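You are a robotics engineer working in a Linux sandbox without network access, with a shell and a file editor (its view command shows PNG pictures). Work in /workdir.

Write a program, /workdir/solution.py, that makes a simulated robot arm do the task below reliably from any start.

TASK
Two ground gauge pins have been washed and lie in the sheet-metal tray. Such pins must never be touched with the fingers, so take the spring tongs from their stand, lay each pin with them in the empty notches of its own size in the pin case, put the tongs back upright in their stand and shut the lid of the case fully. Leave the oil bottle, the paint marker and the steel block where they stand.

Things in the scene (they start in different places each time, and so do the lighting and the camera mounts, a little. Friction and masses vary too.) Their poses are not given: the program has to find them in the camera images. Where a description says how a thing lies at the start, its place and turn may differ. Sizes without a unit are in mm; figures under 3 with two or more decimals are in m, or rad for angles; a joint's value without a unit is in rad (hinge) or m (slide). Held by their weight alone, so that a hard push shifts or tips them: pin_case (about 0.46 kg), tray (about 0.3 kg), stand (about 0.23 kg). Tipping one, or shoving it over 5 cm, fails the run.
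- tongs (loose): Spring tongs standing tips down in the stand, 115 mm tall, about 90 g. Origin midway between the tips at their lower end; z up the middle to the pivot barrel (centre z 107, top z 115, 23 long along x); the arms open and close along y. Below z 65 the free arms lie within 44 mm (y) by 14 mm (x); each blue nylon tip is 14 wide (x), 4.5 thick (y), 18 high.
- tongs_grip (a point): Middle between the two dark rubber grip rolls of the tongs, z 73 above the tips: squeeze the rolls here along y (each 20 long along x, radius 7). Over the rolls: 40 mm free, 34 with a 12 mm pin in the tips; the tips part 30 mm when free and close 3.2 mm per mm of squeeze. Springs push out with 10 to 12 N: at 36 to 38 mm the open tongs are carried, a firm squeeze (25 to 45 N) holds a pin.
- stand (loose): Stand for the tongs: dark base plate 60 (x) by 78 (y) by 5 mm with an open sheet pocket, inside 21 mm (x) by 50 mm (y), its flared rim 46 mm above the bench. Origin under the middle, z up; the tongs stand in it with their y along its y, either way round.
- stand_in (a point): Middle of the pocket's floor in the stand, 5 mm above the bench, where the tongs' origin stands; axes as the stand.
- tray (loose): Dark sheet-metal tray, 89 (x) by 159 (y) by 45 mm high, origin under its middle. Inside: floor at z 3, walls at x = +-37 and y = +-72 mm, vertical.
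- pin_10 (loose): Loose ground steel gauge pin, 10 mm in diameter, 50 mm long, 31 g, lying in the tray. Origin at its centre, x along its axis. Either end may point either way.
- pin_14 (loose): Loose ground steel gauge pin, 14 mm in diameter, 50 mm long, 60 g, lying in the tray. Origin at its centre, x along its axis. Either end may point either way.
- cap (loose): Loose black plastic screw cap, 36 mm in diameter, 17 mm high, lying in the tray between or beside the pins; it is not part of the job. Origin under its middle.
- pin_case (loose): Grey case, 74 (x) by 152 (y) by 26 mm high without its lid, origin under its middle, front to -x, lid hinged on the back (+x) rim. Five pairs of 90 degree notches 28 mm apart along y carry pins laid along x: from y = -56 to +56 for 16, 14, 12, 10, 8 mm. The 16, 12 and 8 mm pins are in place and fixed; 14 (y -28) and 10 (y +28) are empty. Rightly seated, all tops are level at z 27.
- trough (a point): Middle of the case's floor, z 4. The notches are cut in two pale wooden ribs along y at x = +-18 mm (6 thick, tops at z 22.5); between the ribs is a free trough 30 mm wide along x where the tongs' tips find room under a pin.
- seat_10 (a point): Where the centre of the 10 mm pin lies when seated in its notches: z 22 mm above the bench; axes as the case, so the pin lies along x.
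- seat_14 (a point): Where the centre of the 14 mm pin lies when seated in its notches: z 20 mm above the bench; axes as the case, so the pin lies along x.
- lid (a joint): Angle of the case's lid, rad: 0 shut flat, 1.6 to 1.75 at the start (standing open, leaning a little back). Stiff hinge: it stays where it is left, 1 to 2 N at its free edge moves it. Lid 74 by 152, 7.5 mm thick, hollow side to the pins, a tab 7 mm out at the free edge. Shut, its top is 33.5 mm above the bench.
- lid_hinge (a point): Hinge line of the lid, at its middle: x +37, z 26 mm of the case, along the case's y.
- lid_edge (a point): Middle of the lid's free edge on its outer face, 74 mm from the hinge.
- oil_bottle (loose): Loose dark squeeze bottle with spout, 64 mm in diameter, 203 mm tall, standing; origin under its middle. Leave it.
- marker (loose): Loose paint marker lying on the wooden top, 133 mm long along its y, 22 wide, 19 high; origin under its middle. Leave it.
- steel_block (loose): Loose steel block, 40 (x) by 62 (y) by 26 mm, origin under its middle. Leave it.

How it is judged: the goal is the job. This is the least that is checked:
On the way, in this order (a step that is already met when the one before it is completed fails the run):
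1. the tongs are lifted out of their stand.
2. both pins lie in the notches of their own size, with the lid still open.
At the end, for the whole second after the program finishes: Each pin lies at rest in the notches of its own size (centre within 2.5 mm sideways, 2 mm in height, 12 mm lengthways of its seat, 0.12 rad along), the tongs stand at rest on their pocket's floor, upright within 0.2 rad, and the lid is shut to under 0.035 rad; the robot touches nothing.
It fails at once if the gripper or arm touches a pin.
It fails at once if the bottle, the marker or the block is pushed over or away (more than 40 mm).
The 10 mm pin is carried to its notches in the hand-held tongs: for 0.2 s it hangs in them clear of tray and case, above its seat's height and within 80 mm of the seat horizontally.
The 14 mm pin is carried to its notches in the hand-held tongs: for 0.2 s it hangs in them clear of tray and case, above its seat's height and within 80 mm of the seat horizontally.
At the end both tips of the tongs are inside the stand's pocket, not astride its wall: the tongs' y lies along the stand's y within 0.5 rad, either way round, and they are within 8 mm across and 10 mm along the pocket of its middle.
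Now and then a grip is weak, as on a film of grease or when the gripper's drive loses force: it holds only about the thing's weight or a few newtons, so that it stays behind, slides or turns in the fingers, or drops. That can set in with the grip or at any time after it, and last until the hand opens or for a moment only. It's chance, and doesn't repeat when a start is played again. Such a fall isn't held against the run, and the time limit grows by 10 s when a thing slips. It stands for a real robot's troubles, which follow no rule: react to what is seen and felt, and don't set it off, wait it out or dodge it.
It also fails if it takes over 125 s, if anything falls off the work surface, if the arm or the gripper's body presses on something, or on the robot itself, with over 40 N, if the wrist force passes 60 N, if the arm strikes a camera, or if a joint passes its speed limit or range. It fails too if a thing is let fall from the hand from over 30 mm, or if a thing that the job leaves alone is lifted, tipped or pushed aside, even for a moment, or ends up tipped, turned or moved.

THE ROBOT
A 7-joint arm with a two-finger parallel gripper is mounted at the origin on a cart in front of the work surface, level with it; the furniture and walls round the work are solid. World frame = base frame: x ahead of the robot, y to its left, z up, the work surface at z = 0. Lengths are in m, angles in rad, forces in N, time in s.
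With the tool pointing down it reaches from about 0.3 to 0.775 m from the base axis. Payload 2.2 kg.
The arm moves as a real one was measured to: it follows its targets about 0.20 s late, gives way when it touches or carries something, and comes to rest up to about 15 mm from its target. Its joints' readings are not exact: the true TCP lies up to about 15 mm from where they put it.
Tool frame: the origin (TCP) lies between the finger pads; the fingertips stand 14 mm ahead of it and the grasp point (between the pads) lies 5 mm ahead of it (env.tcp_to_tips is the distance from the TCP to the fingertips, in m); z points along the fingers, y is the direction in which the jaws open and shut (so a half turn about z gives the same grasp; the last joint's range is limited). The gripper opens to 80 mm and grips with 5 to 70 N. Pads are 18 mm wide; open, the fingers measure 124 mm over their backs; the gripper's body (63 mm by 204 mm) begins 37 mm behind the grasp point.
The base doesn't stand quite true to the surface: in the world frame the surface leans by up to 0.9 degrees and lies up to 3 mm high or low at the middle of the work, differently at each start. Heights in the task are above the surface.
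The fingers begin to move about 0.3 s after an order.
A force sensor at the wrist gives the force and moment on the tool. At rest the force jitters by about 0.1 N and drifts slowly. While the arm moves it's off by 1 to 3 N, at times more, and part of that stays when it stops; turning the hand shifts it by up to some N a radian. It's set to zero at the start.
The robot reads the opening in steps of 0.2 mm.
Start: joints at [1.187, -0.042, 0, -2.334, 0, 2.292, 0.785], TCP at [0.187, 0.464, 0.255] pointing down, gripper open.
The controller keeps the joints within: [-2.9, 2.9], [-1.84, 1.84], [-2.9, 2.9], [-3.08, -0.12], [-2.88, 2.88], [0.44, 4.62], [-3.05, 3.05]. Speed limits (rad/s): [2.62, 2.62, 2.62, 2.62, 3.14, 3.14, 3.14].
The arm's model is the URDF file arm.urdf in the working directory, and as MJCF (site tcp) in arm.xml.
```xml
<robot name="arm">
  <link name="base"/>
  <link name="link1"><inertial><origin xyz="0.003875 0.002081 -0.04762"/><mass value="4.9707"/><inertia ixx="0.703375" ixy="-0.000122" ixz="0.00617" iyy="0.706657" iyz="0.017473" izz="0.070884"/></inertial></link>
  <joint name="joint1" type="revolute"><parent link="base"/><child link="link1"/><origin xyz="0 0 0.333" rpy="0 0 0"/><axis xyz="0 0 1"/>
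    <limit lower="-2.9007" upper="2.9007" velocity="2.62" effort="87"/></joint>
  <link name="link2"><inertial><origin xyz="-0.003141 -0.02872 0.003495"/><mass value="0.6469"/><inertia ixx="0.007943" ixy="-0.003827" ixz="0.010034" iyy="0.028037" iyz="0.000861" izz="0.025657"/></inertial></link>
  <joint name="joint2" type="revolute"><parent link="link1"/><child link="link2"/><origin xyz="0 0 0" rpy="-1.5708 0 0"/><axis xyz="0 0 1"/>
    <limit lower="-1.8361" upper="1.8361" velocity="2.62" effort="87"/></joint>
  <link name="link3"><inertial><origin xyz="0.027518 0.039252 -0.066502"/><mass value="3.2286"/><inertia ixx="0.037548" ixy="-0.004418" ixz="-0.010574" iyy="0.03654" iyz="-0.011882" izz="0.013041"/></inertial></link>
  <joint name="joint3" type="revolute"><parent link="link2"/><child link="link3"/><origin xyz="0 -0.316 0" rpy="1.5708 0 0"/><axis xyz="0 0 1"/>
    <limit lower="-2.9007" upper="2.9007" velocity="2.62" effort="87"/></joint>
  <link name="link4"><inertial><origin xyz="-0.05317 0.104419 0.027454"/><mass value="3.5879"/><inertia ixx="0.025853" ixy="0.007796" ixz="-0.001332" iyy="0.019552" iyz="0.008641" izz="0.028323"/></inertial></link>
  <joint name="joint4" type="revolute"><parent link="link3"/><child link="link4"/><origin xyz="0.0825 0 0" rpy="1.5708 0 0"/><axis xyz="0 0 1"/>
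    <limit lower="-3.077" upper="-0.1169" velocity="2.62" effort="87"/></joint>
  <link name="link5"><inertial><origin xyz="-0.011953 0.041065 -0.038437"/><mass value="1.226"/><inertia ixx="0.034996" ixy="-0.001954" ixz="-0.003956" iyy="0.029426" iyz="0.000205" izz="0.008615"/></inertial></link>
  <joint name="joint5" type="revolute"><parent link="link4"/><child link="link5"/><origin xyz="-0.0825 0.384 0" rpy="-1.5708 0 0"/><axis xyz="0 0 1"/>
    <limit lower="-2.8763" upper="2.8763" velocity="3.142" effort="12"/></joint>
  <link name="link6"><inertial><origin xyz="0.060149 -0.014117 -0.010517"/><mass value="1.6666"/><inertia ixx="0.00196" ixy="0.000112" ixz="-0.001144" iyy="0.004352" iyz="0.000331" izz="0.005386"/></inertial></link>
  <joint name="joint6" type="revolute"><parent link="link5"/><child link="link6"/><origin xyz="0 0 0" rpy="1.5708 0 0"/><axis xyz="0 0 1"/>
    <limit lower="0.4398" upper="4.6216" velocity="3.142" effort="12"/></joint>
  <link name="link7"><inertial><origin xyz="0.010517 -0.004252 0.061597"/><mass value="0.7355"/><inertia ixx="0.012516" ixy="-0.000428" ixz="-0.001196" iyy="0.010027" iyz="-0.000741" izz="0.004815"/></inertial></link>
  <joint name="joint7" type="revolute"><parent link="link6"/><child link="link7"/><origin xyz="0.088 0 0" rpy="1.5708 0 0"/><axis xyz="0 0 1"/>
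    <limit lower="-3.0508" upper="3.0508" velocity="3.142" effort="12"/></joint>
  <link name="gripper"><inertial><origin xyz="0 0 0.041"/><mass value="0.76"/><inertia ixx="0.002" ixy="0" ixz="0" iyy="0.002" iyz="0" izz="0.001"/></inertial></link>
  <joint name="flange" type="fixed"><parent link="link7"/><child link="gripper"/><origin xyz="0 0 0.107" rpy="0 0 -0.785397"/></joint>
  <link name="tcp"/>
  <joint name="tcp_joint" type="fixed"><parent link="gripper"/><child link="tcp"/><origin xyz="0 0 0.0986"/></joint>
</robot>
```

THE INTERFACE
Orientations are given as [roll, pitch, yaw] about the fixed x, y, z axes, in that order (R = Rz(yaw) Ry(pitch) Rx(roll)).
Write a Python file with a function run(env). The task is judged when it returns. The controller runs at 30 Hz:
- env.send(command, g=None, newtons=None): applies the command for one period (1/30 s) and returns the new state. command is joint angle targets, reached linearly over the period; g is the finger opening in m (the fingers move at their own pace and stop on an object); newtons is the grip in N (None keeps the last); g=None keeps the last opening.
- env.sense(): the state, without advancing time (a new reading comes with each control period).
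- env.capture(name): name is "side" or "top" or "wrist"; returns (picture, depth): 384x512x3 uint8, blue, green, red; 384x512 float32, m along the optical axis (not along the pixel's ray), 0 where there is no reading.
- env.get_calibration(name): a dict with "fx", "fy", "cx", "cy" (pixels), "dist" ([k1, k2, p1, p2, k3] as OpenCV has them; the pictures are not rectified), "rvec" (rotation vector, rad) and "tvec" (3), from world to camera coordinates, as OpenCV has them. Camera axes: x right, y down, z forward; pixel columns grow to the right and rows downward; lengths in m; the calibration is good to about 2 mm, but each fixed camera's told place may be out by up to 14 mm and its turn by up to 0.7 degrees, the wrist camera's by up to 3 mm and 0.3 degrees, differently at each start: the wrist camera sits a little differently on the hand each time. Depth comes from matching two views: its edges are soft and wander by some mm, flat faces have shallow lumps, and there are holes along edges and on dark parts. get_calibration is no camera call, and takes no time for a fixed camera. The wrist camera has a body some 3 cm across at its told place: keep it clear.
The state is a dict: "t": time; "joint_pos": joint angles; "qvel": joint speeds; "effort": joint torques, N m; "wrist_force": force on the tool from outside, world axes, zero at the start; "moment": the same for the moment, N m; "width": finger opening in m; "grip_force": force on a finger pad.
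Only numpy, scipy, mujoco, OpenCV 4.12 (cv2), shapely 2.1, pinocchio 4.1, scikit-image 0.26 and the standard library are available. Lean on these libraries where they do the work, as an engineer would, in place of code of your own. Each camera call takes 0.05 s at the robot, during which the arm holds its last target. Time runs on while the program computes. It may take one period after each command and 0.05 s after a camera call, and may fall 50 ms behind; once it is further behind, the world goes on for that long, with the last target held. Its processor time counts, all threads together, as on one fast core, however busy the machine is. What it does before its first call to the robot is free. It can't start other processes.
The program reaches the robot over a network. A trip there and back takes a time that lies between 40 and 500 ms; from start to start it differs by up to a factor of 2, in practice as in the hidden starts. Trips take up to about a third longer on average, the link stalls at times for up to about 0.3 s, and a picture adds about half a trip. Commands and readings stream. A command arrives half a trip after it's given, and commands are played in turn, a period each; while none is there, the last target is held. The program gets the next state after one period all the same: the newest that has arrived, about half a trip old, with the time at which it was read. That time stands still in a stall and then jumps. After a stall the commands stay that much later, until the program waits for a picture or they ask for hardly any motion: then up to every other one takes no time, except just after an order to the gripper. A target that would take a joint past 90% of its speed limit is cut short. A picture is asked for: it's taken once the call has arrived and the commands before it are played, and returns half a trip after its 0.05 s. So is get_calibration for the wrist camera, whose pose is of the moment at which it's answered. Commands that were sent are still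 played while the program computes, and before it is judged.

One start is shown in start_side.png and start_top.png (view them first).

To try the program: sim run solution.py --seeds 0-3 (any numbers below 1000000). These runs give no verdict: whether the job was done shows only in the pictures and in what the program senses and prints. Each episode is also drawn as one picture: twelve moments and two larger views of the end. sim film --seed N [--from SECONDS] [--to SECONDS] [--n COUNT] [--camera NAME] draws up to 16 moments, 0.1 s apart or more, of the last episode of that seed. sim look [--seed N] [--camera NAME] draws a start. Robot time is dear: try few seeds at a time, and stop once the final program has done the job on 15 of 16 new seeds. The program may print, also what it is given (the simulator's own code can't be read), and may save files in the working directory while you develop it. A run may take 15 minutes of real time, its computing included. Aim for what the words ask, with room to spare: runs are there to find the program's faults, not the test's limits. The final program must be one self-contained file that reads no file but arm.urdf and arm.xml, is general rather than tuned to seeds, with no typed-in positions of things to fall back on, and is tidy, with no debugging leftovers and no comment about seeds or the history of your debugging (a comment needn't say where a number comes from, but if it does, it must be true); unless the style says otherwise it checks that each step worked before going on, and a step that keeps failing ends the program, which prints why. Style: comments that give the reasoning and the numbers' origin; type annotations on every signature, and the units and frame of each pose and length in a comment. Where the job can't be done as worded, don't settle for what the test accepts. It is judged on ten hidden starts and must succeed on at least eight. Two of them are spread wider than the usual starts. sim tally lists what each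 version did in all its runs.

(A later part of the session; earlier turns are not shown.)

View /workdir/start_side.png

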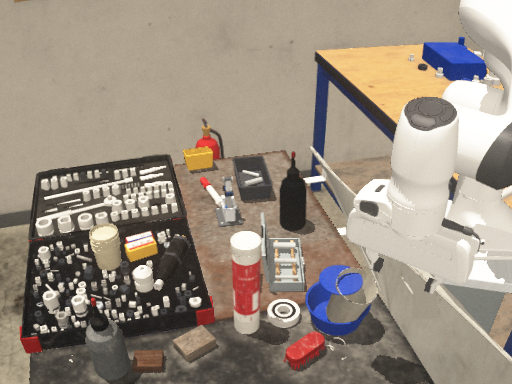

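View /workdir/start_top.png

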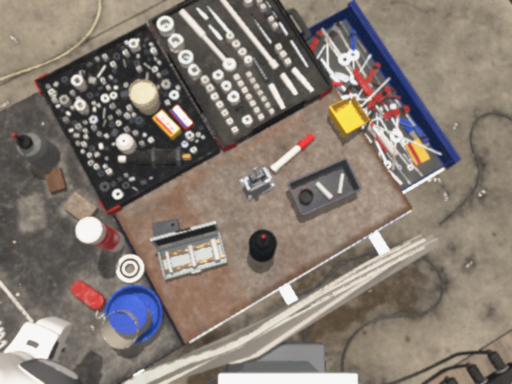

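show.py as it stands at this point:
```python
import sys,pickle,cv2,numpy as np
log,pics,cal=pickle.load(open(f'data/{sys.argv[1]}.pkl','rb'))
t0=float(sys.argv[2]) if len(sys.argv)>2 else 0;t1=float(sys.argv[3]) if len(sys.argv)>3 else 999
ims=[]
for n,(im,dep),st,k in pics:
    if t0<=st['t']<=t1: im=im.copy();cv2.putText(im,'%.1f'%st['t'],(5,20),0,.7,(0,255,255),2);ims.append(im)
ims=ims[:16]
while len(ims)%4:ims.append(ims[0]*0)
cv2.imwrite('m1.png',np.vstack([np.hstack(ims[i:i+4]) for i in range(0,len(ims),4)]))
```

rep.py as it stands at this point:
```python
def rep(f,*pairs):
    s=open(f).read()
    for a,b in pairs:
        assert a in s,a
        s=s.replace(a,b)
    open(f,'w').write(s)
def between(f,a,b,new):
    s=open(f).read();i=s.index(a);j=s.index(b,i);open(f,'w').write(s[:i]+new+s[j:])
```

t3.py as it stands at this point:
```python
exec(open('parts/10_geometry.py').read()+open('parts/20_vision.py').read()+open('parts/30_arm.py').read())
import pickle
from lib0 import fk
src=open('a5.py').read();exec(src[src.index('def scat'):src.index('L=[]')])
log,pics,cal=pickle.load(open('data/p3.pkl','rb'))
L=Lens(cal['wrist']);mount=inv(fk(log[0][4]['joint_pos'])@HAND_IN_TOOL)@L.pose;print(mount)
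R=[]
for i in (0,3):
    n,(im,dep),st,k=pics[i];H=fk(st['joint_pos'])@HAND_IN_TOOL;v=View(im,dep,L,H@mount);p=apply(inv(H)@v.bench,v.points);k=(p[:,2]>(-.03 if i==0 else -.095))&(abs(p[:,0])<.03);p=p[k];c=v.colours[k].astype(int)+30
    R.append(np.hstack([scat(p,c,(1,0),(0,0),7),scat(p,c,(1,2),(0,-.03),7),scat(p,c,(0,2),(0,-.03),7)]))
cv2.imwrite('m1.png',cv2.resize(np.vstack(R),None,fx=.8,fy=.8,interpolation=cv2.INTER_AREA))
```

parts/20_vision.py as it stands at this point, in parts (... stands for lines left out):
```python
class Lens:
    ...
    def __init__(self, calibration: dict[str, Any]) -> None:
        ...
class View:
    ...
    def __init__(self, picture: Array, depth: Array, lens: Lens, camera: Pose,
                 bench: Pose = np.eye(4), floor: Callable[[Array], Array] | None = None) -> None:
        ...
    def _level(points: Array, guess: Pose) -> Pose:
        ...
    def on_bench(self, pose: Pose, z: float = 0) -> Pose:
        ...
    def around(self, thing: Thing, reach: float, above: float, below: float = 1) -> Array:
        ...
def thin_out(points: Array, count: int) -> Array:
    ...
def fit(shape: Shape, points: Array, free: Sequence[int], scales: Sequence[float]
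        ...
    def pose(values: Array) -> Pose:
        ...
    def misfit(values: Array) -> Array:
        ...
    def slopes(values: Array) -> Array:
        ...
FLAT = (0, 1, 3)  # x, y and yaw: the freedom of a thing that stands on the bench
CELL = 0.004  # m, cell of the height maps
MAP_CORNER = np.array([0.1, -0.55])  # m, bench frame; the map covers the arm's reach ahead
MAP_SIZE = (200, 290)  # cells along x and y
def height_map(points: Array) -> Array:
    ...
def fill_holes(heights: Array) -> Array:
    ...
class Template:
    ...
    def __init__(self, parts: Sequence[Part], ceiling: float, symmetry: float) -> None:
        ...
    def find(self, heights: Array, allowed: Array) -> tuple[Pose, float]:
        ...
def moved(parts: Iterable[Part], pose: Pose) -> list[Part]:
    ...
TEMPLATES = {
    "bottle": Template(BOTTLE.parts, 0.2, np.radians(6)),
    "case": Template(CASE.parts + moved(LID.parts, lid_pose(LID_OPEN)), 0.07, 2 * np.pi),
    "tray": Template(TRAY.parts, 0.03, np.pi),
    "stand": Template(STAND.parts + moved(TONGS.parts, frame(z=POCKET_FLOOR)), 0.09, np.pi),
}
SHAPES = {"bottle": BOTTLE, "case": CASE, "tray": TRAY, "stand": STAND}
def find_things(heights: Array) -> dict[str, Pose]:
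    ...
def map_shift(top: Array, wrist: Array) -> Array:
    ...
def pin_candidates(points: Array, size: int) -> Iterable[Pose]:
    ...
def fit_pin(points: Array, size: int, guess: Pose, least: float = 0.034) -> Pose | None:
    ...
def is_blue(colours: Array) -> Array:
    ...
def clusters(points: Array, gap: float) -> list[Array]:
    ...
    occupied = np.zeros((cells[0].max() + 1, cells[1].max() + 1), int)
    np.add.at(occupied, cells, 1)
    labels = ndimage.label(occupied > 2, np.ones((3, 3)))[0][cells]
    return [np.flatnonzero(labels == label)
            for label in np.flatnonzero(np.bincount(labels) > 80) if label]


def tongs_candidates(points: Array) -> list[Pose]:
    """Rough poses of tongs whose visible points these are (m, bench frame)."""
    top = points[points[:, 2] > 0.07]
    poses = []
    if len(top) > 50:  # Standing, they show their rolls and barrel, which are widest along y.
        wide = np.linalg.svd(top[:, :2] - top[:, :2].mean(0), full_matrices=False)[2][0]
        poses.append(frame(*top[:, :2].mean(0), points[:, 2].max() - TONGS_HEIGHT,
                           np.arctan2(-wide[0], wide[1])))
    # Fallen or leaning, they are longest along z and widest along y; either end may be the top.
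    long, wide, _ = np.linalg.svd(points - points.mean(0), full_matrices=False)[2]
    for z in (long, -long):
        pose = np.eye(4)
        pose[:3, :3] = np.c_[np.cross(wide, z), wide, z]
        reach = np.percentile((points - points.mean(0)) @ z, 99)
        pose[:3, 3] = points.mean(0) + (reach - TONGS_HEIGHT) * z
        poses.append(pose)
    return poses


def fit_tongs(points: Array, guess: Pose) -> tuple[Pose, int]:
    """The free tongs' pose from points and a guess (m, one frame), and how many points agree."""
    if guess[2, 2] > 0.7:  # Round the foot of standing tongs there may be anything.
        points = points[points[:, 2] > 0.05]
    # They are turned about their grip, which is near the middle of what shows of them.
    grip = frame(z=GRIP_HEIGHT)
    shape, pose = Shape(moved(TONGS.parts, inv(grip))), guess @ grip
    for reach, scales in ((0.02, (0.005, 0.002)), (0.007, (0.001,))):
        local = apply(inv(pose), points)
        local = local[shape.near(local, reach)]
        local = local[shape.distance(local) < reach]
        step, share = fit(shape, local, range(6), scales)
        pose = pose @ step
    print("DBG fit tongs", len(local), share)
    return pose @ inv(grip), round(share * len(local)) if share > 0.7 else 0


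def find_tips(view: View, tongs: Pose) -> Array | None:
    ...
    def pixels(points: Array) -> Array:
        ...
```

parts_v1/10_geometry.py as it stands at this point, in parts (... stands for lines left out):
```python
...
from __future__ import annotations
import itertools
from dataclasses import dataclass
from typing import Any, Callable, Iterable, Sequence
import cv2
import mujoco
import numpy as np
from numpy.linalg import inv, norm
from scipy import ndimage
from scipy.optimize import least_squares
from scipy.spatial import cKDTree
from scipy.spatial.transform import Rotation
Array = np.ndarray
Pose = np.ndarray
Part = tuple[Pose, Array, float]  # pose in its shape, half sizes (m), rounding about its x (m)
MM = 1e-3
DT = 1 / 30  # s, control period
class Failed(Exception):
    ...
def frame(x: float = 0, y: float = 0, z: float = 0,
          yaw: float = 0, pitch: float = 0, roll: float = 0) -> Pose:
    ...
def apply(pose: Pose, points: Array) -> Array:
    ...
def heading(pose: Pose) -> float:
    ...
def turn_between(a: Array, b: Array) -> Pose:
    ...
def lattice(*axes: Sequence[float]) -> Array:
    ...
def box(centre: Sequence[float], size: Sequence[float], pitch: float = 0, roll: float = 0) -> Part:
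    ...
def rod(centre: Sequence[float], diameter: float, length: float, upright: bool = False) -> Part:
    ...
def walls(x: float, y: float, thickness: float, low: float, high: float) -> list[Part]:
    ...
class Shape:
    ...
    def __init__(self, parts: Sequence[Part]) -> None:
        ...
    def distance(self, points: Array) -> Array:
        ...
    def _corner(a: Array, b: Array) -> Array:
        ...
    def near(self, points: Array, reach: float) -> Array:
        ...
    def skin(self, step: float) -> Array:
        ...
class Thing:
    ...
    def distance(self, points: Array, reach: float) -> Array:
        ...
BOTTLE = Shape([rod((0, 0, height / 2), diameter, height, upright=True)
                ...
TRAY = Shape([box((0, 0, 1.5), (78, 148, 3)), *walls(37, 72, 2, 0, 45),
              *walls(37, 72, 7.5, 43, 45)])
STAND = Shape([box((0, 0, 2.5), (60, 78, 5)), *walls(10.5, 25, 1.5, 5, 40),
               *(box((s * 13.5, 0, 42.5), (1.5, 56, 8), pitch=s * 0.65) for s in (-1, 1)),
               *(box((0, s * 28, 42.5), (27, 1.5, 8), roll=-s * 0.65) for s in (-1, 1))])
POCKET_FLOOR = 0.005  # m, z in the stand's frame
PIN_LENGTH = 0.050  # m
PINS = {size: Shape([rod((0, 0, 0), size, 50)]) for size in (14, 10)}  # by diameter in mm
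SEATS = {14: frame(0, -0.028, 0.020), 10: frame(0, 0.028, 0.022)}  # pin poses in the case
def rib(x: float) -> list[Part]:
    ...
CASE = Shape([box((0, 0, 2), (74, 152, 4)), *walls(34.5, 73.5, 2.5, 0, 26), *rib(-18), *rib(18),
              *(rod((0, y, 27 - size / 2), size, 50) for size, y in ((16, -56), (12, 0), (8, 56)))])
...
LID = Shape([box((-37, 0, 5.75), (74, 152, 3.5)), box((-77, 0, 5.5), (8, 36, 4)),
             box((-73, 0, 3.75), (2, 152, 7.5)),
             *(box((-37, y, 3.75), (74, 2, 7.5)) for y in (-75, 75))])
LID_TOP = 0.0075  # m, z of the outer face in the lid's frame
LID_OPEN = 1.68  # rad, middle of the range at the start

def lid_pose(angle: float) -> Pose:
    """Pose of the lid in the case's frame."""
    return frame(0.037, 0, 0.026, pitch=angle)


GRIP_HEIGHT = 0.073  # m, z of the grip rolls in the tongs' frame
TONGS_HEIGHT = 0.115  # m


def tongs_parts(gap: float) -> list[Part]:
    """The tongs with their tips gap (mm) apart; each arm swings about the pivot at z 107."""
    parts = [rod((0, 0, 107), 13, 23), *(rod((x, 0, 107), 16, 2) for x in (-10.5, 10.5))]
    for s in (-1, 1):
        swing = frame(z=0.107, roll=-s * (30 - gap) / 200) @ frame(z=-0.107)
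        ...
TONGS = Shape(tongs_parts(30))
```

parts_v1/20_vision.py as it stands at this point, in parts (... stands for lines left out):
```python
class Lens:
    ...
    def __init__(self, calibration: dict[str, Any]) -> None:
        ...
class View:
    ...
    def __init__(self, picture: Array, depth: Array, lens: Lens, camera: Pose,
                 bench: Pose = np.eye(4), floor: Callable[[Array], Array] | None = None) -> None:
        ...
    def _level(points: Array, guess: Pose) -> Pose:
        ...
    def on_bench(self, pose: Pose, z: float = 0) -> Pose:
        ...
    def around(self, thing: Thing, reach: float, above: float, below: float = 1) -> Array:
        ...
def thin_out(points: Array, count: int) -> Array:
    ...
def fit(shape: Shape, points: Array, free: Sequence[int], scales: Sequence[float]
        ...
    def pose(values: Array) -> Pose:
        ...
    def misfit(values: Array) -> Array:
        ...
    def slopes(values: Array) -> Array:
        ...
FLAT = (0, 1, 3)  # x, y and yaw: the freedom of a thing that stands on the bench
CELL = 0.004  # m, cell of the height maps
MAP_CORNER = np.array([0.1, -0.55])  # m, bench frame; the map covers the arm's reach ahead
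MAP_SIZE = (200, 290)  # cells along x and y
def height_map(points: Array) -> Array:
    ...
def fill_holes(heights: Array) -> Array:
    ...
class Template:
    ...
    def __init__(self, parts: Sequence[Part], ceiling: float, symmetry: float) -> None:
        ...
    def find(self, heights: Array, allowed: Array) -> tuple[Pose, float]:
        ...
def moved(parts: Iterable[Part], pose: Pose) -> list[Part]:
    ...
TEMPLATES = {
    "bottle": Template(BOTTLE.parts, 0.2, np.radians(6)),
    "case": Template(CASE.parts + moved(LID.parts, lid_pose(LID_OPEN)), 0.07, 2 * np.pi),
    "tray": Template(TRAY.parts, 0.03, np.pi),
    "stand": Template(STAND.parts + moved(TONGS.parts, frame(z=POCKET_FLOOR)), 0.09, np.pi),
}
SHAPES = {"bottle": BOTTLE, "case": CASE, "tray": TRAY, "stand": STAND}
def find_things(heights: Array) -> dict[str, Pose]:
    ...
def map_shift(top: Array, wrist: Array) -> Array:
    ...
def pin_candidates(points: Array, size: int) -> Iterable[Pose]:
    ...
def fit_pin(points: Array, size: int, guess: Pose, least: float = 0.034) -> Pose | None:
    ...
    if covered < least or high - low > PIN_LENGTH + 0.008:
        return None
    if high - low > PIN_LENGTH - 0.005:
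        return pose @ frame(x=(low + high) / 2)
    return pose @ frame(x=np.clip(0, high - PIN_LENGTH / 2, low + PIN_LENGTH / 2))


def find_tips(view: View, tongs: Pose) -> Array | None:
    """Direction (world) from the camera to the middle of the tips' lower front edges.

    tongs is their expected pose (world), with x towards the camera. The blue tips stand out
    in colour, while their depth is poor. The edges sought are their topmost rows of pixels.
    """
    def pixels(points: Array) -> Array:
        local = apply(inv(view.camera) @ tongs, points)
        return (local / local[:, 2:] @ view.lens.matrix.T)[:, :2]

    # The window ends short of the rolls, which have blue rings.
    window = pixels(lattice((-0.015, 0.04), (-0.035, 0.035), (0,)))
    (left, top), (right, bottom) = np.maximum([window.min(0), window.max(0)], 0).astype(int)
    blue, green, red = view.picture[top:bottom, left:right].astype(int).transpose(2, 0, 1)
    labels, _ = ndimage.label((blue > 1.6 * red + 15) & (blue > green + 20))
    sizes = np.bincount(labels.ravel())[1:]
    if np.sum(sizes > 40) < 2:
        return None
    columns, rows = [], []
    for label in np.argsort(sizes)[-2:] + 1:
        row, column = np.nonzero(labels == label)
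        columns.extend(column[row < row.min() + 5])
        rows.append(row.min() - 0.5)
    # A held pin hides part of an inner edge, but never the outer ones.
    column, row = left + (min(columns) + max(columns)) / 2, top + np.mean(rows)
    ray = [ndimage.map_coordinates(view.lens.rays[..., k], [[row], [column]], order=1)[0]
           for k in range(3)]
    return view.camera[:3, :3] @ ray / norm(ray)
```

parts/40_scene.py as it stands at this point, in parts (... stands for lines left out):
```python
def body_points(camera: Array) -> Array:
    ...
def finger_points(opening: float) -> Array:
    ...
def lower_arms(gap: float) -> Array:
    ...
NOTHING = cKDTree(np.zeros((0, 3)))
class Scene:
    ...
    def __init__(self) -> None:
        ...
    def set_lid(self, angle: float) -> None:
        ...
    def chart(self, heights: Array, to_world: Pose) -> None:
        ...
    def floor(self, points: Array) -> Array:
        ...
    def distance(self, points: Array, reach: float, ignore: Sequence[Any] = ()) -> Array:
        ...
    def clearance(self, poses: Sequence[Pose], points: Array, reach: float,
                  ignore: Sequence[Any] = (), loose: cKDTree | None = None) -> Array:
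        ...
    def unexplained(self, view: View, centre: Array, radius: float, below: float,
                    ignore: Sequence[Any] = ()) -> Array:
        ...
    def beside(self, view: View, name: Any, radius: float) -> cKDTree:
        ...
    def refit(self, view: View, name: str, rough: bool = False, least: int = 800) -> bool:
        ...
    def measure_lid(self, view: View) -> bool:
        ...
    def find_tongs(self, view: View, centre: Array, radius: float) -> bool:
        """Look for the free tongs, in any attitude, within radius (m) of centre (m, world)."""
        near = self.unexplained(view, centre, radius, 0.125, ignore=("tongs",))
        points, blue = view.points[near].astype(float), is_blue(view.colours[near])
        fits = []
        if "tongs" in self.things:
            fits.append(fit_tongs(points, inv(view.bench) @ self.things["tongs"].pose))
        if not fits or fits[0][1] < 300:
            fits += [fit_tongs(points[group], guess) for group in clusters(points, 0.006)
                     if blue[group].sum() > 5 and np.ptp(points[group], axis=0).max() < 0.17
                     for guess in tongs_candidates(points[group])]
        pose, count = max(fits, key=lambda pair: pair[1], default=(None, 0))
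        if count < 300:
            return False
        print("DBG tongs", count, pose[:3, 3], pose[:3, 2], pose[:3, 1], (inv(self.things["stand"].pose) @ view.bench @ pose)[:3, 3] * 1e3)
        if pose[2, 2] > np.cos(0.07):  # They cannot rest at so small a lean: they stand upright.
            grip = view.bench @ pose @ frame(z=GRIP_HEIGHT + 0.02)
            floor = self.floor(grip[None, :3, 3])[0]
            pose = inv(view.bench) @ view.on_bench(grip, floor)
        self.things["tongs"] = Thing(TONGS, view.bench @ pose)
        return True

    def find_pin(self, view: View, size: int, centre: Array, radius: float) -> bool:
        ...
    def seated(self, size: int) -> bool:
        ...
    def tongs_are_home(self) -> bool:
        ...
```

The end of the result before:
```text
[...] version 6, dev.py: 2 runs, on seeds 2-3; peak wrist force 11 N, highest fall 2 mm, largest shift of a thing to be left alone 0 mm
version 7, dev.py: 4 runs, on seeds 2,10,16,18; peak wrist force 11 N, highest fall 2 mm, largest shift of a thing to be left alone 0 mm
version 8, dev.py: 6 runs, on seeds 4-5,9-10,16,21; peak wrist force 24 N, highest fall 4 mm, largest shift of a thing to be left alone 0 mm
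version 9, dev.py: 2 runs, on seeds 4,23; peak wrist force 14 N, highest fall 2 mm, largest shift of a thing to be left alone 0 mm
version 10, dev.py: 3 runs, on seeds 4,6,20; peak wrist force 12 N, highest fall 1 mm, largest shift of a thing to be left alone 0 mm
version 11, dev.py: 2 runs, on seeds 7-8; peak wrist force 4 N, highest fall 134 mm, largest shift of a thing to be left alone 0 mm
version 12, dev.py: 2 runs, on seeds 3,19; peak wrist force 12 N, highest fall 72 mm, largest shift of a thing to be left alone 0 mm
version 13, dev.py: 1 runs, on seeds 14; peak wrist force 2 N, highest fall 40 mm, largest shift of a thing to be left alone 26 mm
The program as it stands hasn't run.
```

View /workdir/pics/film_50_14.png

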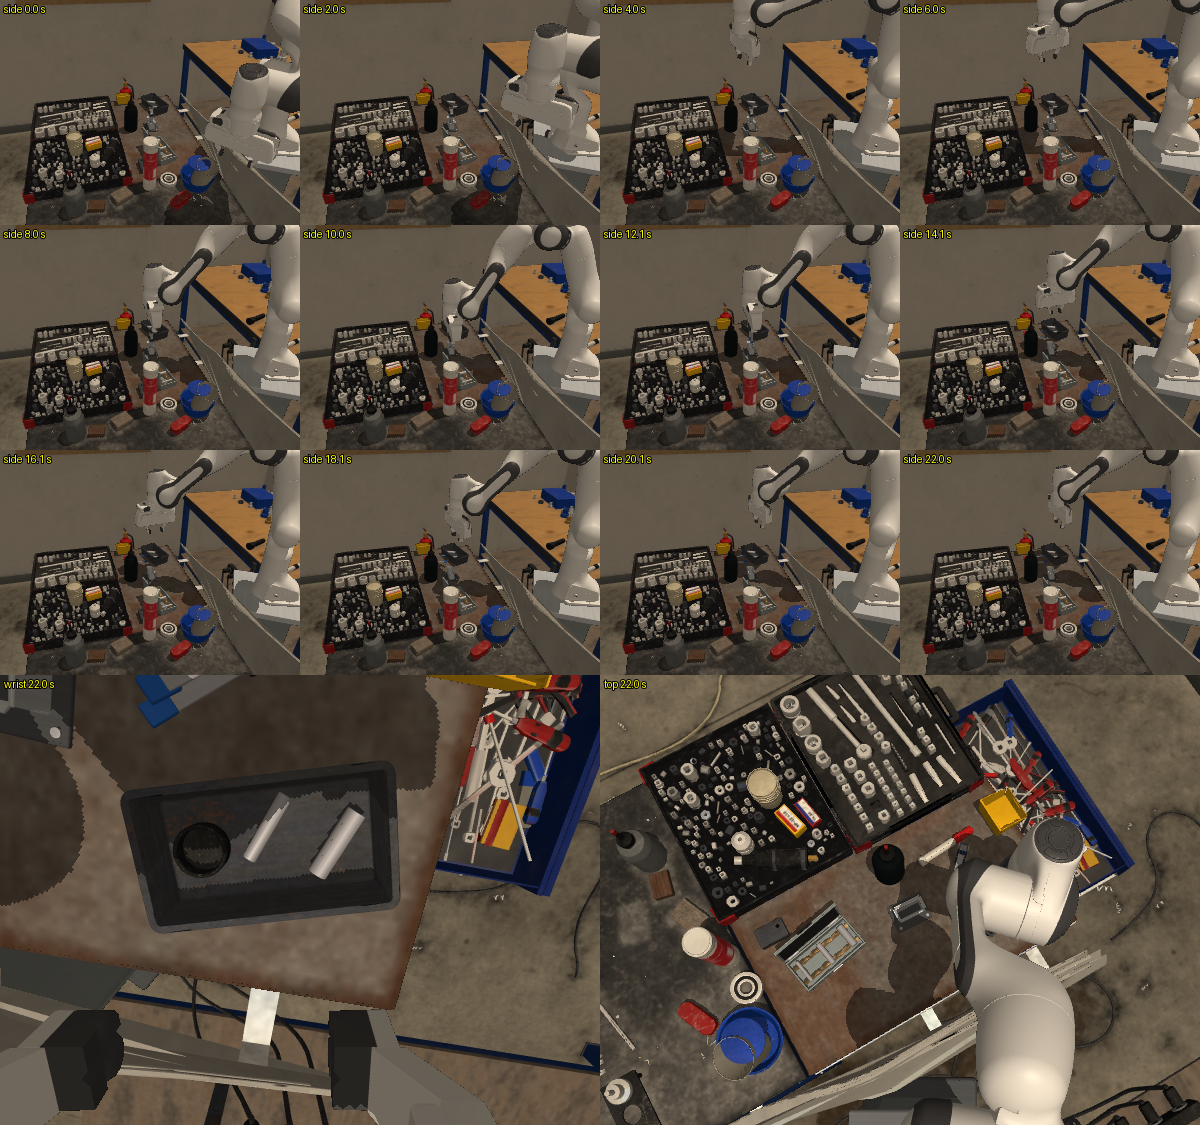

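```bash
cd /workdir && python show.py 9c89f09d 13 22
```

View /workdir/m1.png

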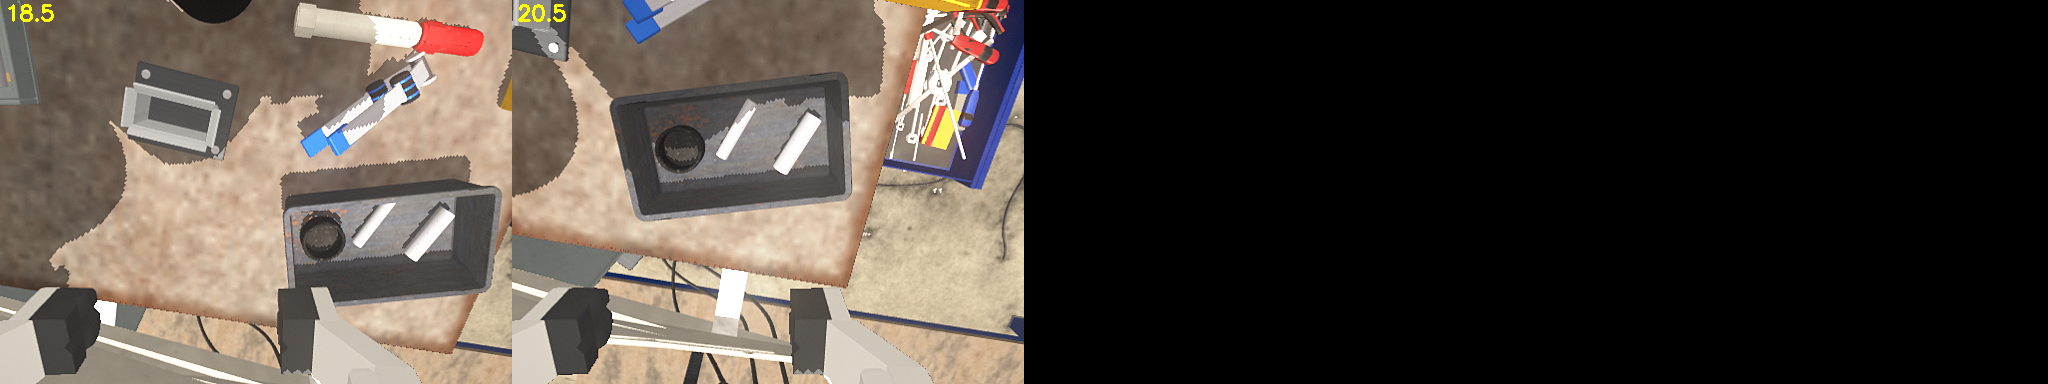

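```bash
cd /workdir && cat > t7.py <<'E'
exec(open('off.py').read())
np.set_printoptions(precision=4,suppress=True)
import sys
for h,t,c in [('9c89f09d',18.5,(-2.48,.17,-.76)),('9c89f09d',20.5,(-2.48,.17,-.76))]:
    v,H,a=view_at(h,t,c)
    p=v.points.astype(float);k=(p[:,2]>.005)&(p[:,2]<.125)&(norm(p[:,:2]-[.6,-.07],axis=1)<.09)
    p=p[k];b=is_blue(v.colours[k])
    for g in clusters(p,.006):
        print(t,len(g),b[g].sum(),np.ptp(p[g],axis=0))
        if b[g].sum()>5:
            bp=p[g][b[g]];print(bp.mean(0),np.linalg.svd(bp-bp.mean(0),full_matrices=False)[1:], np.ptp(bp,axis=0))
E
python t7.py; grep -h DUMP logs/{7,8,19,3}.txt; grep -h "DBG tongs\|fit tongs" logs/{7,8,19,3}.txt
```

```text
18.5 2984 0 [0.1231 0.0811 0.0414]
18.5 776 0 [0.0526 0.0295 0.0413]
18.5 638 0 [0.05   0.0174 0.0101]
18.5 3034 779 [0.0936 0.0407 0.0606]
[ 0.6222 -0.0603  0.043 ] (array([0.7264, 0.4442, 0.1008]), array([[-0.9383,  0.2734,  0.2118],
       [ 0.1948, -0.0885,  0.9769],
       [ 0.2858,  0.9578,  0.0298]])) [0.0856 0.0373 0.0574]
18.5 372 0 [0.0318 0.0443 0.0123]
20.5 5528 0 [0.1183 0.0823 0.0407]
20.5 1521 0 [0.0406 0.0246 0.041 ]
20.5 1571 771 [0.0508 0.0256 0.0609]
[ 0.6103 -0.0621  0.0476] (array([0.4653, 0.1222, 0.0801]), array([[-0.323 ,  0.0722, -0.9436],
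       [-0.6877,  0.6671,  0.2864],
       [ 0.6502,  0.7415, -0.1658]])) [0.027  0.0198 0.0407]
    DUMP 2e82a989
    DUMP ac81f946
    DUMP ddc7311a
    DUMP b8e6a142
    8.1 DBG fit tongs 2543 0.9877777777777778
    8.1 DBG tongs 2512 [ 0.5754 -0.0423  0.0055] [ 0.001  -0.0026  1.    ] [-0.6813  0.732   0.0026] [2.2873 0.9014 5.5027]
    21.4 DBG fit tongs 3521 0.9377777777777778
    21.4 DBG tongs 3302 [ 0.6397 -0.1433 -0.0009] [-0.0259  0.0045  0.9997] [ 0.6674 -0.7444  0.0206] [ -17.169  -112.6823   -0.9184]
    46.2 DBG fit tongs 3499 0.9266666666666666
    46.2 DBG tongs 3242 [ 0.5244  0.0484 -0.0008] [-0.0164  0.0234  0.9996] [-0.3069  0.9513 -0.0273] [ 19.611  104.7941  -0.7986]
    6.6 DBG fit tongs 3566 0.9688888888888889
    6.6 DBG tongs 3455 [0.5856 0.0475 0.0042] [-0.0066  0.0326  0.9994] [-0.1708  0.9847 -0.0332] [-0.0489 -2.9508  4.2034]
    27.8 DBG fit tongs 2175 0.7811111111111111
    27.8 DBG fit tongs 2175 0.8177777777777778
    27.8 DBG tongs 1779 [0.2552 0.2599 0.0411] [ 0.8775 -0.3499 -0.3279] [-0.2854  0.1684 -0.9435] [-291.545   258.1405   41.0584]
    6.7 DBG fit tongs 3532 0.9511111111111111
    6.7 DBG tongs 3359 [ 0.553  -0.0196  0.0044] [-0.015   0.0317  0.9994] [-0.3224  0.9459 -0.0349] [-0.0552 -3.0266  4.4432]
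    18.4 DBG fit tongs 3055 0.5766666666666667
    18.4 DBG fit tongs 3137 0.5333333333333333
    18.4 DBG fit tongs 2965 0.38666666666666666
    20.5 DBG fit tongs 2926 0.7133333333333334
    20.5 DBG fit tongs 2952 0.5166666666666667
    20.5 DBG fit tongs 2951 0.5588888888888889
    20.5 DBG tongs 2087 [ 0.5325 -0.2077  0.0023] [-0.0816  0.0398  0.9959] [ 0.0665 -0.9968  0.0453] [ -81.1084 -172.3688    2.2505]
    22.7 DBG fit tongs 4087 0.7133333333333334
    22.7 DBG tongs 2915 [ 0.544  -0.2151  0.0034] [-0.1462  0.0797  0.9861] [ 0.1042 -0.99    0.0954] [ -72.6641 -183.121     1.2193]
    51.8 DBG fit tongs 3679 0.9366666666666666
    51.8 DBG tongs 3446 [ 0.522   0.1705 -0.0006] [-0.0121  0.0335  0.9994] [-0.2193  0.975  -0.0354] [ 35.2279 183.1332  -0.5512]
    80.1 DBG fit tongs 3563 0.9355555555555556
    80.1 DBG tongs 3333 [ 0.5551 -0.0198  0.0045] [-0.0178  0.0288  0.9994] [-0.3342  0.9419 -0.0331] [ 1.9048 -4.182   4.496 ]
    6.8 DBG fit tongs 3630 0.9555555555555556
    6.8 DBG tongs 3469 [0.6562 0.011  0.0045] [-0.0224  0.0155  0.9996] [-0.6213  0.7832 -0.0261] [ 0.395  -1.1301  4.4726]
    32.7 DBG fit tongs 3578 0.9466666666666667
    32.7 DBG tongs 3387 [ 0.6356  0.1348 -0.0008] [-0.0125  0.0196  0.9997] [-0.5325  0.8461 -0.0233] [ 59.7629 106.547   -0.8355]
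```

```bash
cd /workdir && cat > e1.py <<'E'
from rep import *
between('parts/20_vision.py','def tongs_candidates','def fit_tongs','''def tongs_candidates(points: Array) -> list[Pose]:
    """Rough poses of tongs whose visible points these are (m, bench frame)."""
    def spread(points: Array) -> Array:
        return np.linalg.svd(points - points.mean(0), full_matrices=False)[2]

    long, wide, _ = spread(points)
    along = frame(yaw=np.arctan2(long[1], long[0]))
    # Either end may be the top. They may lie flat, or on edge: there the heavy barrel rests on
    # the bench and the tips stand up by 0.35 rad. Leaning, they are widest along their y.
    attitudes = []
    for sign in (1, -1):
        leaning = np.eye(4)
        leaning[:3, :3] = np.c_[np.cross(wide, sign * long), wide, sign * long]
        attitudes += [leaning, along @ frame(pitch=sign * np.pi / 2),
                      along @ frame(pitch=sign * (np.pi / 2 + 0.35)) @ frame(yaw=np.pi / 2)]
    top = points[points[:, 2] > 0.07]
    if len(top) > 50:  # Standing, they show their rolls and barrel, which are widest along y.
        wide = spread(top[:, :2])[0]
        attitudes.append(frame(yaw=np.arctan2(-wide[0], wide[1])))

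    def summit(points: Array) -> Array:
        """The middle (m, bench frame) of the top face of the points' bounding box."""
        low, high = np.percentile(apply(inv(along), points), (1, 99), axis=0)
        return apply(along, np.r_[(low + high)[:2] / 2, high[2]])

    skin = TONGS.skin(0.008)
    return [frame(*(summit(points) - summit(apply(turn, skin)))) @ turn for turn in attitudes]


''')
rep('parts/10_geometry.py',("TONGS_HEIGHT = 0.115  # m\n",""))
E
python e1.py; grep -n TONGS_HEIGHT parts/*; cat > t7.py <<'E'
exec(open('off.py').read())
import time
np.set_printoptions(precision=4,suppress=True)
import sys
for h,t,c,ce in [('9c89f09d',18.5,(-2.48,.17,-.76),(.6,-.07)),('9c89f09d',20.5,(-2.48,.17,-.76),(.6,-.07)),('ac81f946',27.8,(0,0,0),(.3,.24)),('2e82a989',21.4,(0,0,0),(.64,-.143)),('2e82a989',46.2,(0,0,0),(.524,.048)),('b8e6a142',32.7,(0,0,0),(.635,.135))]:
    v,H,a=view_at(h,t,c)
    p=v.points.astype(float);k=(p[:,2]>.005)&(p[:,2]<.125)&(norm(p[:,:2]-ce,axis=1)<.075)
    p=p[k];b=is_blue(v.colours[k])
    for g in clusters(p,.006):
        if b[g].sum()>5:
            print(h,t,len(g),b[g].sum(),np.ptp(p[g],axis=0))
            t0=time.time()
            for G in tongs_candidates(p[g]):
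                P,n=fit_tongs(p[g],G)
                if n:print('   ',n,P[:3,3],P[:3,2],P[:3,1])
            print(time.time()-t0)
E
python t7.py | grep -v DBG
```

```text
9c89f09d 18.5 2753 730 [0.0785 0.0381 0.0606]
    2000 [ 0.676  -0.0755  0.0189] [-0.9128  0.1832  0.365 ] [-0.3502  0.1088 -0.9303]
    1942 [ 0.6755 -0.0755  0.0153] [-0.8823  0.1747  0.437 ] [ 0.4181 -0.1353  0.8983]
    1994 [ 0.6753 -0.0771  0.0192] [-0.8654  0.346   0.3625] [ 0.3241 -0.1653  0.9315]
    2218 [ 0.6024 -0.0516  0.0543] [ 0.8215 -0.3327 -0.4631] [-0.4323  0.1663 -0.8863]
    2013 [ 0.5924 -0.0546  0.0559] [ 0.8838 -0.2168 -0.4147] [-0.3922  0.1404 -0.9091]
0.7646083831787109
9c89f09d 20.5 1574 772 [0.0501 0.0256 0.0609]
    795 [ 0.6006 -0.0296 -0.008 ] [ 0.3202 -0.3249  0.8899] [0.4889 0.8613 0.1385]
    1336 [ 0.5848 -0.0424  0.0613] [ 0.7613 -0.5046 -0.4071] [ 0.4018 -0.1256  0.9071]
    549 [ 0.6225  0.0187 -0.0112] [-0.0425 -0.7805  0.6237] [0.583  0.4876 0.6499]
    934 [ 0.6514 -0.035   0.1159] [-0.4167 -0.2225 -0.8814] [ 0.1375  0.943  -0.303 ]
0.7522685527801514
ac81f946 27.8 3391 162 [0.0884 0.0704 0.0475]
0.6740210056304932
2e82a989 21.4 3516 348 [0.0369 0.0386 0.1093]
    3080 [ 0.6382 -0.1439 -0.0009] [-0.0341  0.0155  0.9993] [ 0.6682 -0.7432  0.0344]
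    2332 [ 0.6088 -0.1097  0.0442] [ 0.4634 -0.5217  0.7163] [ 0.5236 -0.491  -0.6963]
    2161 [ 0.6264 -0.1289  0.1079] [ 0.1789 -0.2155 -0.96  ] [ 0.6659 -0.6918  0.2794]
    2588 [ 0.6503 -0.1537  0.0338] [-0.3066  0.2861  0.9078] [ 0.6139 -0.6694  0.4183]
    2606 [ 0.6757 -0.1874  0.1484] [-0.4541  0.533  -0.7139] [ 0.4938 -0.5164 -0.6997]
    3080 [ 0.6382 -0.1439 -0.0009] [-0.0341  0.0155  0.9993] [ 0.6682 -0.7432  0.0344]
0.6583590507507324
2e82a989 46.2 3498 352 [0.028  0.04   0.1087]
    3137 [ 0.5234  0.0485 -0.0007] [-0.0242  0.0373  0.999 ] [ 0.3017 -0.9524  0.0428]
    2578 [0.5301 0.035  0.0341] [-0.159   0.395   0.9048] [ 0.2871 -0.8584  0.4251]
    3140 [ 0.5234  0.0486 -0.0007] [-0.0239  0.0364  0.9991] [-0.3017  0.9525 -0.0419]
0.6775350570678711
b8e6a142 32.7 3577 354 [0.0335 0.0391 0.1093]
    3198 [ 0.6361  0.1331 -0.0008] [-0.0293  0.0378  0.9989] [ 0.5293 -0.8471  0.0476]
    2246 [0.6135 0.1731 0.044 ] [ 0.3594 -0.5917  0.7216] [ 0.4166 -0.5902 -0.6914]
    2483 [0.6386 0.1342 0.0318] [-0.1578  0.1987  0.9673] [ 0.5263 -0.8119  0.2526]
    2573 [0.6669 0.0716 0.1174] [-0.4214  0.8449 -0.3296] [ 0.1389 -0.299  -0.9441]
    3198 [ 0.6361  0.1331 -0.0008] [-0.0293  0.0378  0.9989] [ 0.5293 -0.8471  0.0476]
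0.7310729026794434
```

```bash
cd /workdir && cat > e1.py <<'E'
from rep import *
between('parts/20_vision.py','def fit_tongs','def find_tips','''def fit_tongs(points: Array, blue: Array, guess: Pose) -> tuple[Pose, int]:
    """The free tongs' pose from points and a guess (m, bench frame), and how many points agree.

    blue tells which of the points are blue.
    """
    if guess[2, 2] > 0.7:  # Round the foot of standing tongs there may be anything.
        points, blue = points[points[:, 2] > 0.05], blue[points[:, 2] > 0.05]
    # They are turned about their grip, which is near the middle of what shows of them.
    grip = frame(z=GRIP_HEIGHT)
    shape, pose = Shape(moved(TONGS.parts, inv(grip))), guess @ grip
    for reach, scales in ((0.02, (0.005, 0.002)), (0.007, (0.002, 0.001))):
        local = apply(inv(pose), points)
        local = local[shape.near(local, reach)]
        local = local[shape.distance(local) < reach]
        step, share = fit(shape, local, range(6), scales)
        pose = pose @ step
    pose = pose @ inv(grip)
    # By shape alone they also fit end for end or shifted. Their tips (z up to 18 mm) are all
    # blue, and apart from them only the rolls have any blue.
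    local = apply(inv(pose), points)
    height = local[:, 2]
    right = np.where(blue, (height < 0.02) | (np.abs(height - GRIP_HEIGHT) < 0.009), height > 0.016)
    count = np.sum(np.where(right, 1, -1)[np.abs(TONGS.distance(local)) < 0.0015])
    sunk = apply(pose, TONGS.skin(0.008))[:, 2].min() < -0.005
    print("DBG fit tongs", len(local), share, count, sunk)
    return pose, int(count) if share > 0.7 and not sunk else 0


''')
rep('parts/40_scene.py',("fits.append(fit_tongs(points, inv(view.bench)","fits.append(fit_tongs(points, blue, inv(view.bench)"),
("""            fits += [fit_tongs(points[group], guess) for group in clusters(points, 0.006)
""","""            fits += [fit_tongs(points[group], blue[group], guess)
                     for group in clusters(points, 0.006)
"""))
E
python e1.py; sed -i 's/fit_tongs(p\[g\],G)/fit_tongs(p[g],b[g],G)/; s/<.075/<.09/' t7.py; python t7.py | cut -c1-130
```

```text
9c89f09d 18.5 3034 779 [0.0936 0.0407 0.0606]
DBG fit tongs 3034 0.7266666666666667 1501 False
    1501 [ 0.676  -0.0758  0.0154] [-0.8854  0.1769  0.4299] [-0.4084  0.1457 -0.9011]
DBG fit tongs 3034 0.7288888888888889 1586 False
    1586 [ 0.6801 -0.0767  0.0135] [-0.887   0.1718  0.4287] [ 0.4108 -0.131   0.9023]
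DBG fit tongs 3034 0.5022222222222222 372 False
DBG fit tongs 3034 0.6844444444444444 1888 False
DBG fit tongs 3034 0.6488888888888888 891 False
DBG fit tongs 3034 0.6844444444444444 1890 False
0.8532357215881348
9c89f09d 20.5 1571 771 [0.0508 0.0256 0.0609]
DBG fit tongs 1571 0.6566666666666666 663 True
DBG fit tongs 1571 0.7477777777777778 59 True
DBG fit tongs 1571 0.8488888888888889 -113 False
    -113 [ 0.5838 -0.0422  0.0618] [ 0.7644 -0.5001 -0.4068] [ 0.4037 -0.1206  0.9069]
DBG fit tongs 551 0.9909255898366606 -224 True
DBG fit tongs 1571 0.8411111111111111 375 False
    375 [ 0.6496 -0.0332  0.1165] [-0.3945 -0.2426 -0.8863] [ 0.0965  0.9482 -0.3025]
DBG fit tongs 1571 0.5244444444444445 563 False
0.7808513641357422
ac81f946 27.8 4711 162 [0.1048 0.0824 0.0475]
DBG fit tongs 4711 0.43 1202 False
DBG fit tongs 4711 0.37666666666666665 1047 False
DBG fit tongs 4711 0.4033333333333333 348 True
DBG fit tongs 4711 0.3422222222222222 969 False
DBG fit tongs 4711 0.42 769 True
DBG fit tongs 4711 0.43 924 False
0.8404476642608643
2e82a989 21.4 3517 347 [0.0364 0.0386 0.1093]
DBG fit tongs 3329 0.9322222222222222 3053 False
    3053 [ 0.6381 -0.1438 -0.0009] [-0.0331  0.0144  0.9993] [ 0.6667 -0.7446  0.0328]
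DBG fit tongs 3517 0.7933333333333333 2315 False
    2315 [ 0.6088 -0.1097  0.0443] [ 0.464  -0.5228  0.7151] [ 0.5221 -0.4907 -0.6975]
DBG fit tongs 3517 0.5588888888888889 1817 False
DBG fit tongs 3517 0.7188888888888889 -588 False
    -588 [ 0.6264 -0.1289  0.108 ] [ 0.1781 -0.217  -0.9598] [ 0.6678 -0.6897  0.2798]
DBG fit tongs 3517 0.8366666666666667 2434 False
    2434 [ 0.6504 -0.1537  0.0339] [-0.3078  0.286   0.9075] [ 0.6108 -0.6719  0.4189]
DBG fit tongs 3517 0.7855555555555556 2370 False
    2370 [ 0.6758 -0.1873  0.1483] [-0.4555  0.5326 -0.7134] [ 0.493  -0.5163 -0.7002]
DBG fit tongs 3329 0.9322222222222222 3052 False
    3052 [ 0.6381 -0.1438 -0.0009] [-0.0332  0.0146  0.9993] [ 0.6667 -0.7446  0.033 ]
0.8276700973510742
2e82a989 46.2 3497 352 [0.028  0.04   0.1087]
DBG fit tongs 3336 0.9344444444444444 3059 False
    3059 [ 0.5234  0.0485 -0.0008] [-0.0246  0.0377  0.999 ] [ 0.301  -0.9526  0.0434]
DBG fit tongs 3497 0.5533333333333333 1695 False
DBG fit tongs 3497 0.5855555555555556 1866 False
DBG fit tongs 3497 0.6488888888888888 -402 False
DBG fit tongs 3497 0.8366666666666667 2393 False
    2393 [0.5302 0.0353 0.0339] [-0.1614  0.3889  0.907 ] [ 0.2918 -0.8592  0.4203]
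DBG fit tongs 3497 0.6433333333333333 1865 False
DBG fit tongs 3336 0.9355555555555556 3058 False
    3058 [ 0.5234  0.0486 -0.0008] [-0.0241  0.0363  0.999 ] [-0.3007  0.9528 -0.0419]
0.7584691047668457
b8e6a142 32.7 3574 352 [0.0329 0.0396 0.1093]
DBG fit tongs 3391 0.9377777777777778 3137 False
    3137 [ 0.6363  0.133  -0.0007] [-0.0314  0.0397  0.9987] [ 0.5326 -0.8449  0.0503]
DBG fit tongs 3574 0.5433333333333333 1585 False
DBG fit tongs 3574 0.5922222222222222 1911 False
DBG fit tongs 3574 0.5133333333333333 -788 False
DBG fit tongs 3574 0.8255555555555556 2334 False
    2334 [0.6386 0.1343 0.0318] [-0.1578  0.1979  0.9674] [ 0.5231 -0.8142  0.2519]
DBG fit tongs 3574 0.6111111111111112 1924 False
DBG fit tongs 3391 0.9433333333333334 3175 False
    3175 [ 0.6361  0.1339 -0.0007] [-0.0291  0.0304  0.9991] [ 0.5324 -0.8455  0.0412]
1.0068833827972412
```

```bash
cd /workdir && cat > t8.py <<'E'
exec(open('off.py').read())
np.set_printoptions(precision=4,suppress=True)
ims=[]
for h,t,c,ce,r,gi in [('9c89f09d',18.5,(-2.48,.17,-.76),(.6,-.07),.1,3),('ac81f946',27.8,(0,0,0),(.3,.24),.06,None),('2e82a989',46.2,(0,0,0),(.524,.048),.07,-1)]:
    v,H,a=view_at(h,t,c)
    p=v.points.astype(float);k=(p[:,2]>.005)&(p[:,2]<.125)&(norm(p[:,:2]-ce,axis=1)<r)
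    p=p[k];b=is_blue(v.colours[k])
    g=max(clusters(p,.006),key=lambda g:b[g].sum());p=p[g];b=b[g]
    C=tongs_candidates(p)
    P=fit_tongs(p,b,C[gi])[0] if gi is not None else max((fit_tongs(p,b,G) for G in C),key=lambda x:x[1])[0]
    print(P)
    L=apply(inv(P),p);S=TONGS.skin(.001)
    for ax in (1,0):
        im=np.full((820,330,3),255,np.uint8)
        for Q,col in ((S,(200,200,200)),(L[~b],(0,0,0)),(L[b],(255,0,0))):
            u=(165+Q[:,ax]*6000).astype(int).clip(0,329);w=(770-Q[:,2]*6000).astype(int).clip(0,819);im[w,u]=col
        ims.append(im)
cv2.imwrite('m1.png',np.hstack(ims))
E
python t8.py | grep -v DBG
```

View /workdir/m1.png

```text
[[-0.4931 -0.6176  0.6127  0.6184]
 [-0.2699  0.7781  0.5671 -0.0918]
 [-0.827   0.1143 -0.5504  0.0661]
 [ 0.      0.      0.      1.    ]]
[[ 0.3392 -0.3379 -0.8779  0.3893]
 [ 0.94    0.1579  0.3024  0.2094]
 [ 0.0364 -0.9278  0.3712  0.0155]
 [ 0.      0.      0.      1.    ]]
[[ 0.9535 -0.3004 -0.0238  0.5234]
 [ 0.3011  0.9529  0.0355  0.0487]
 [ 0.012  -0.041   0.9991 -0.0008]
 [ 0.      0.      0.      1.    ]]
```

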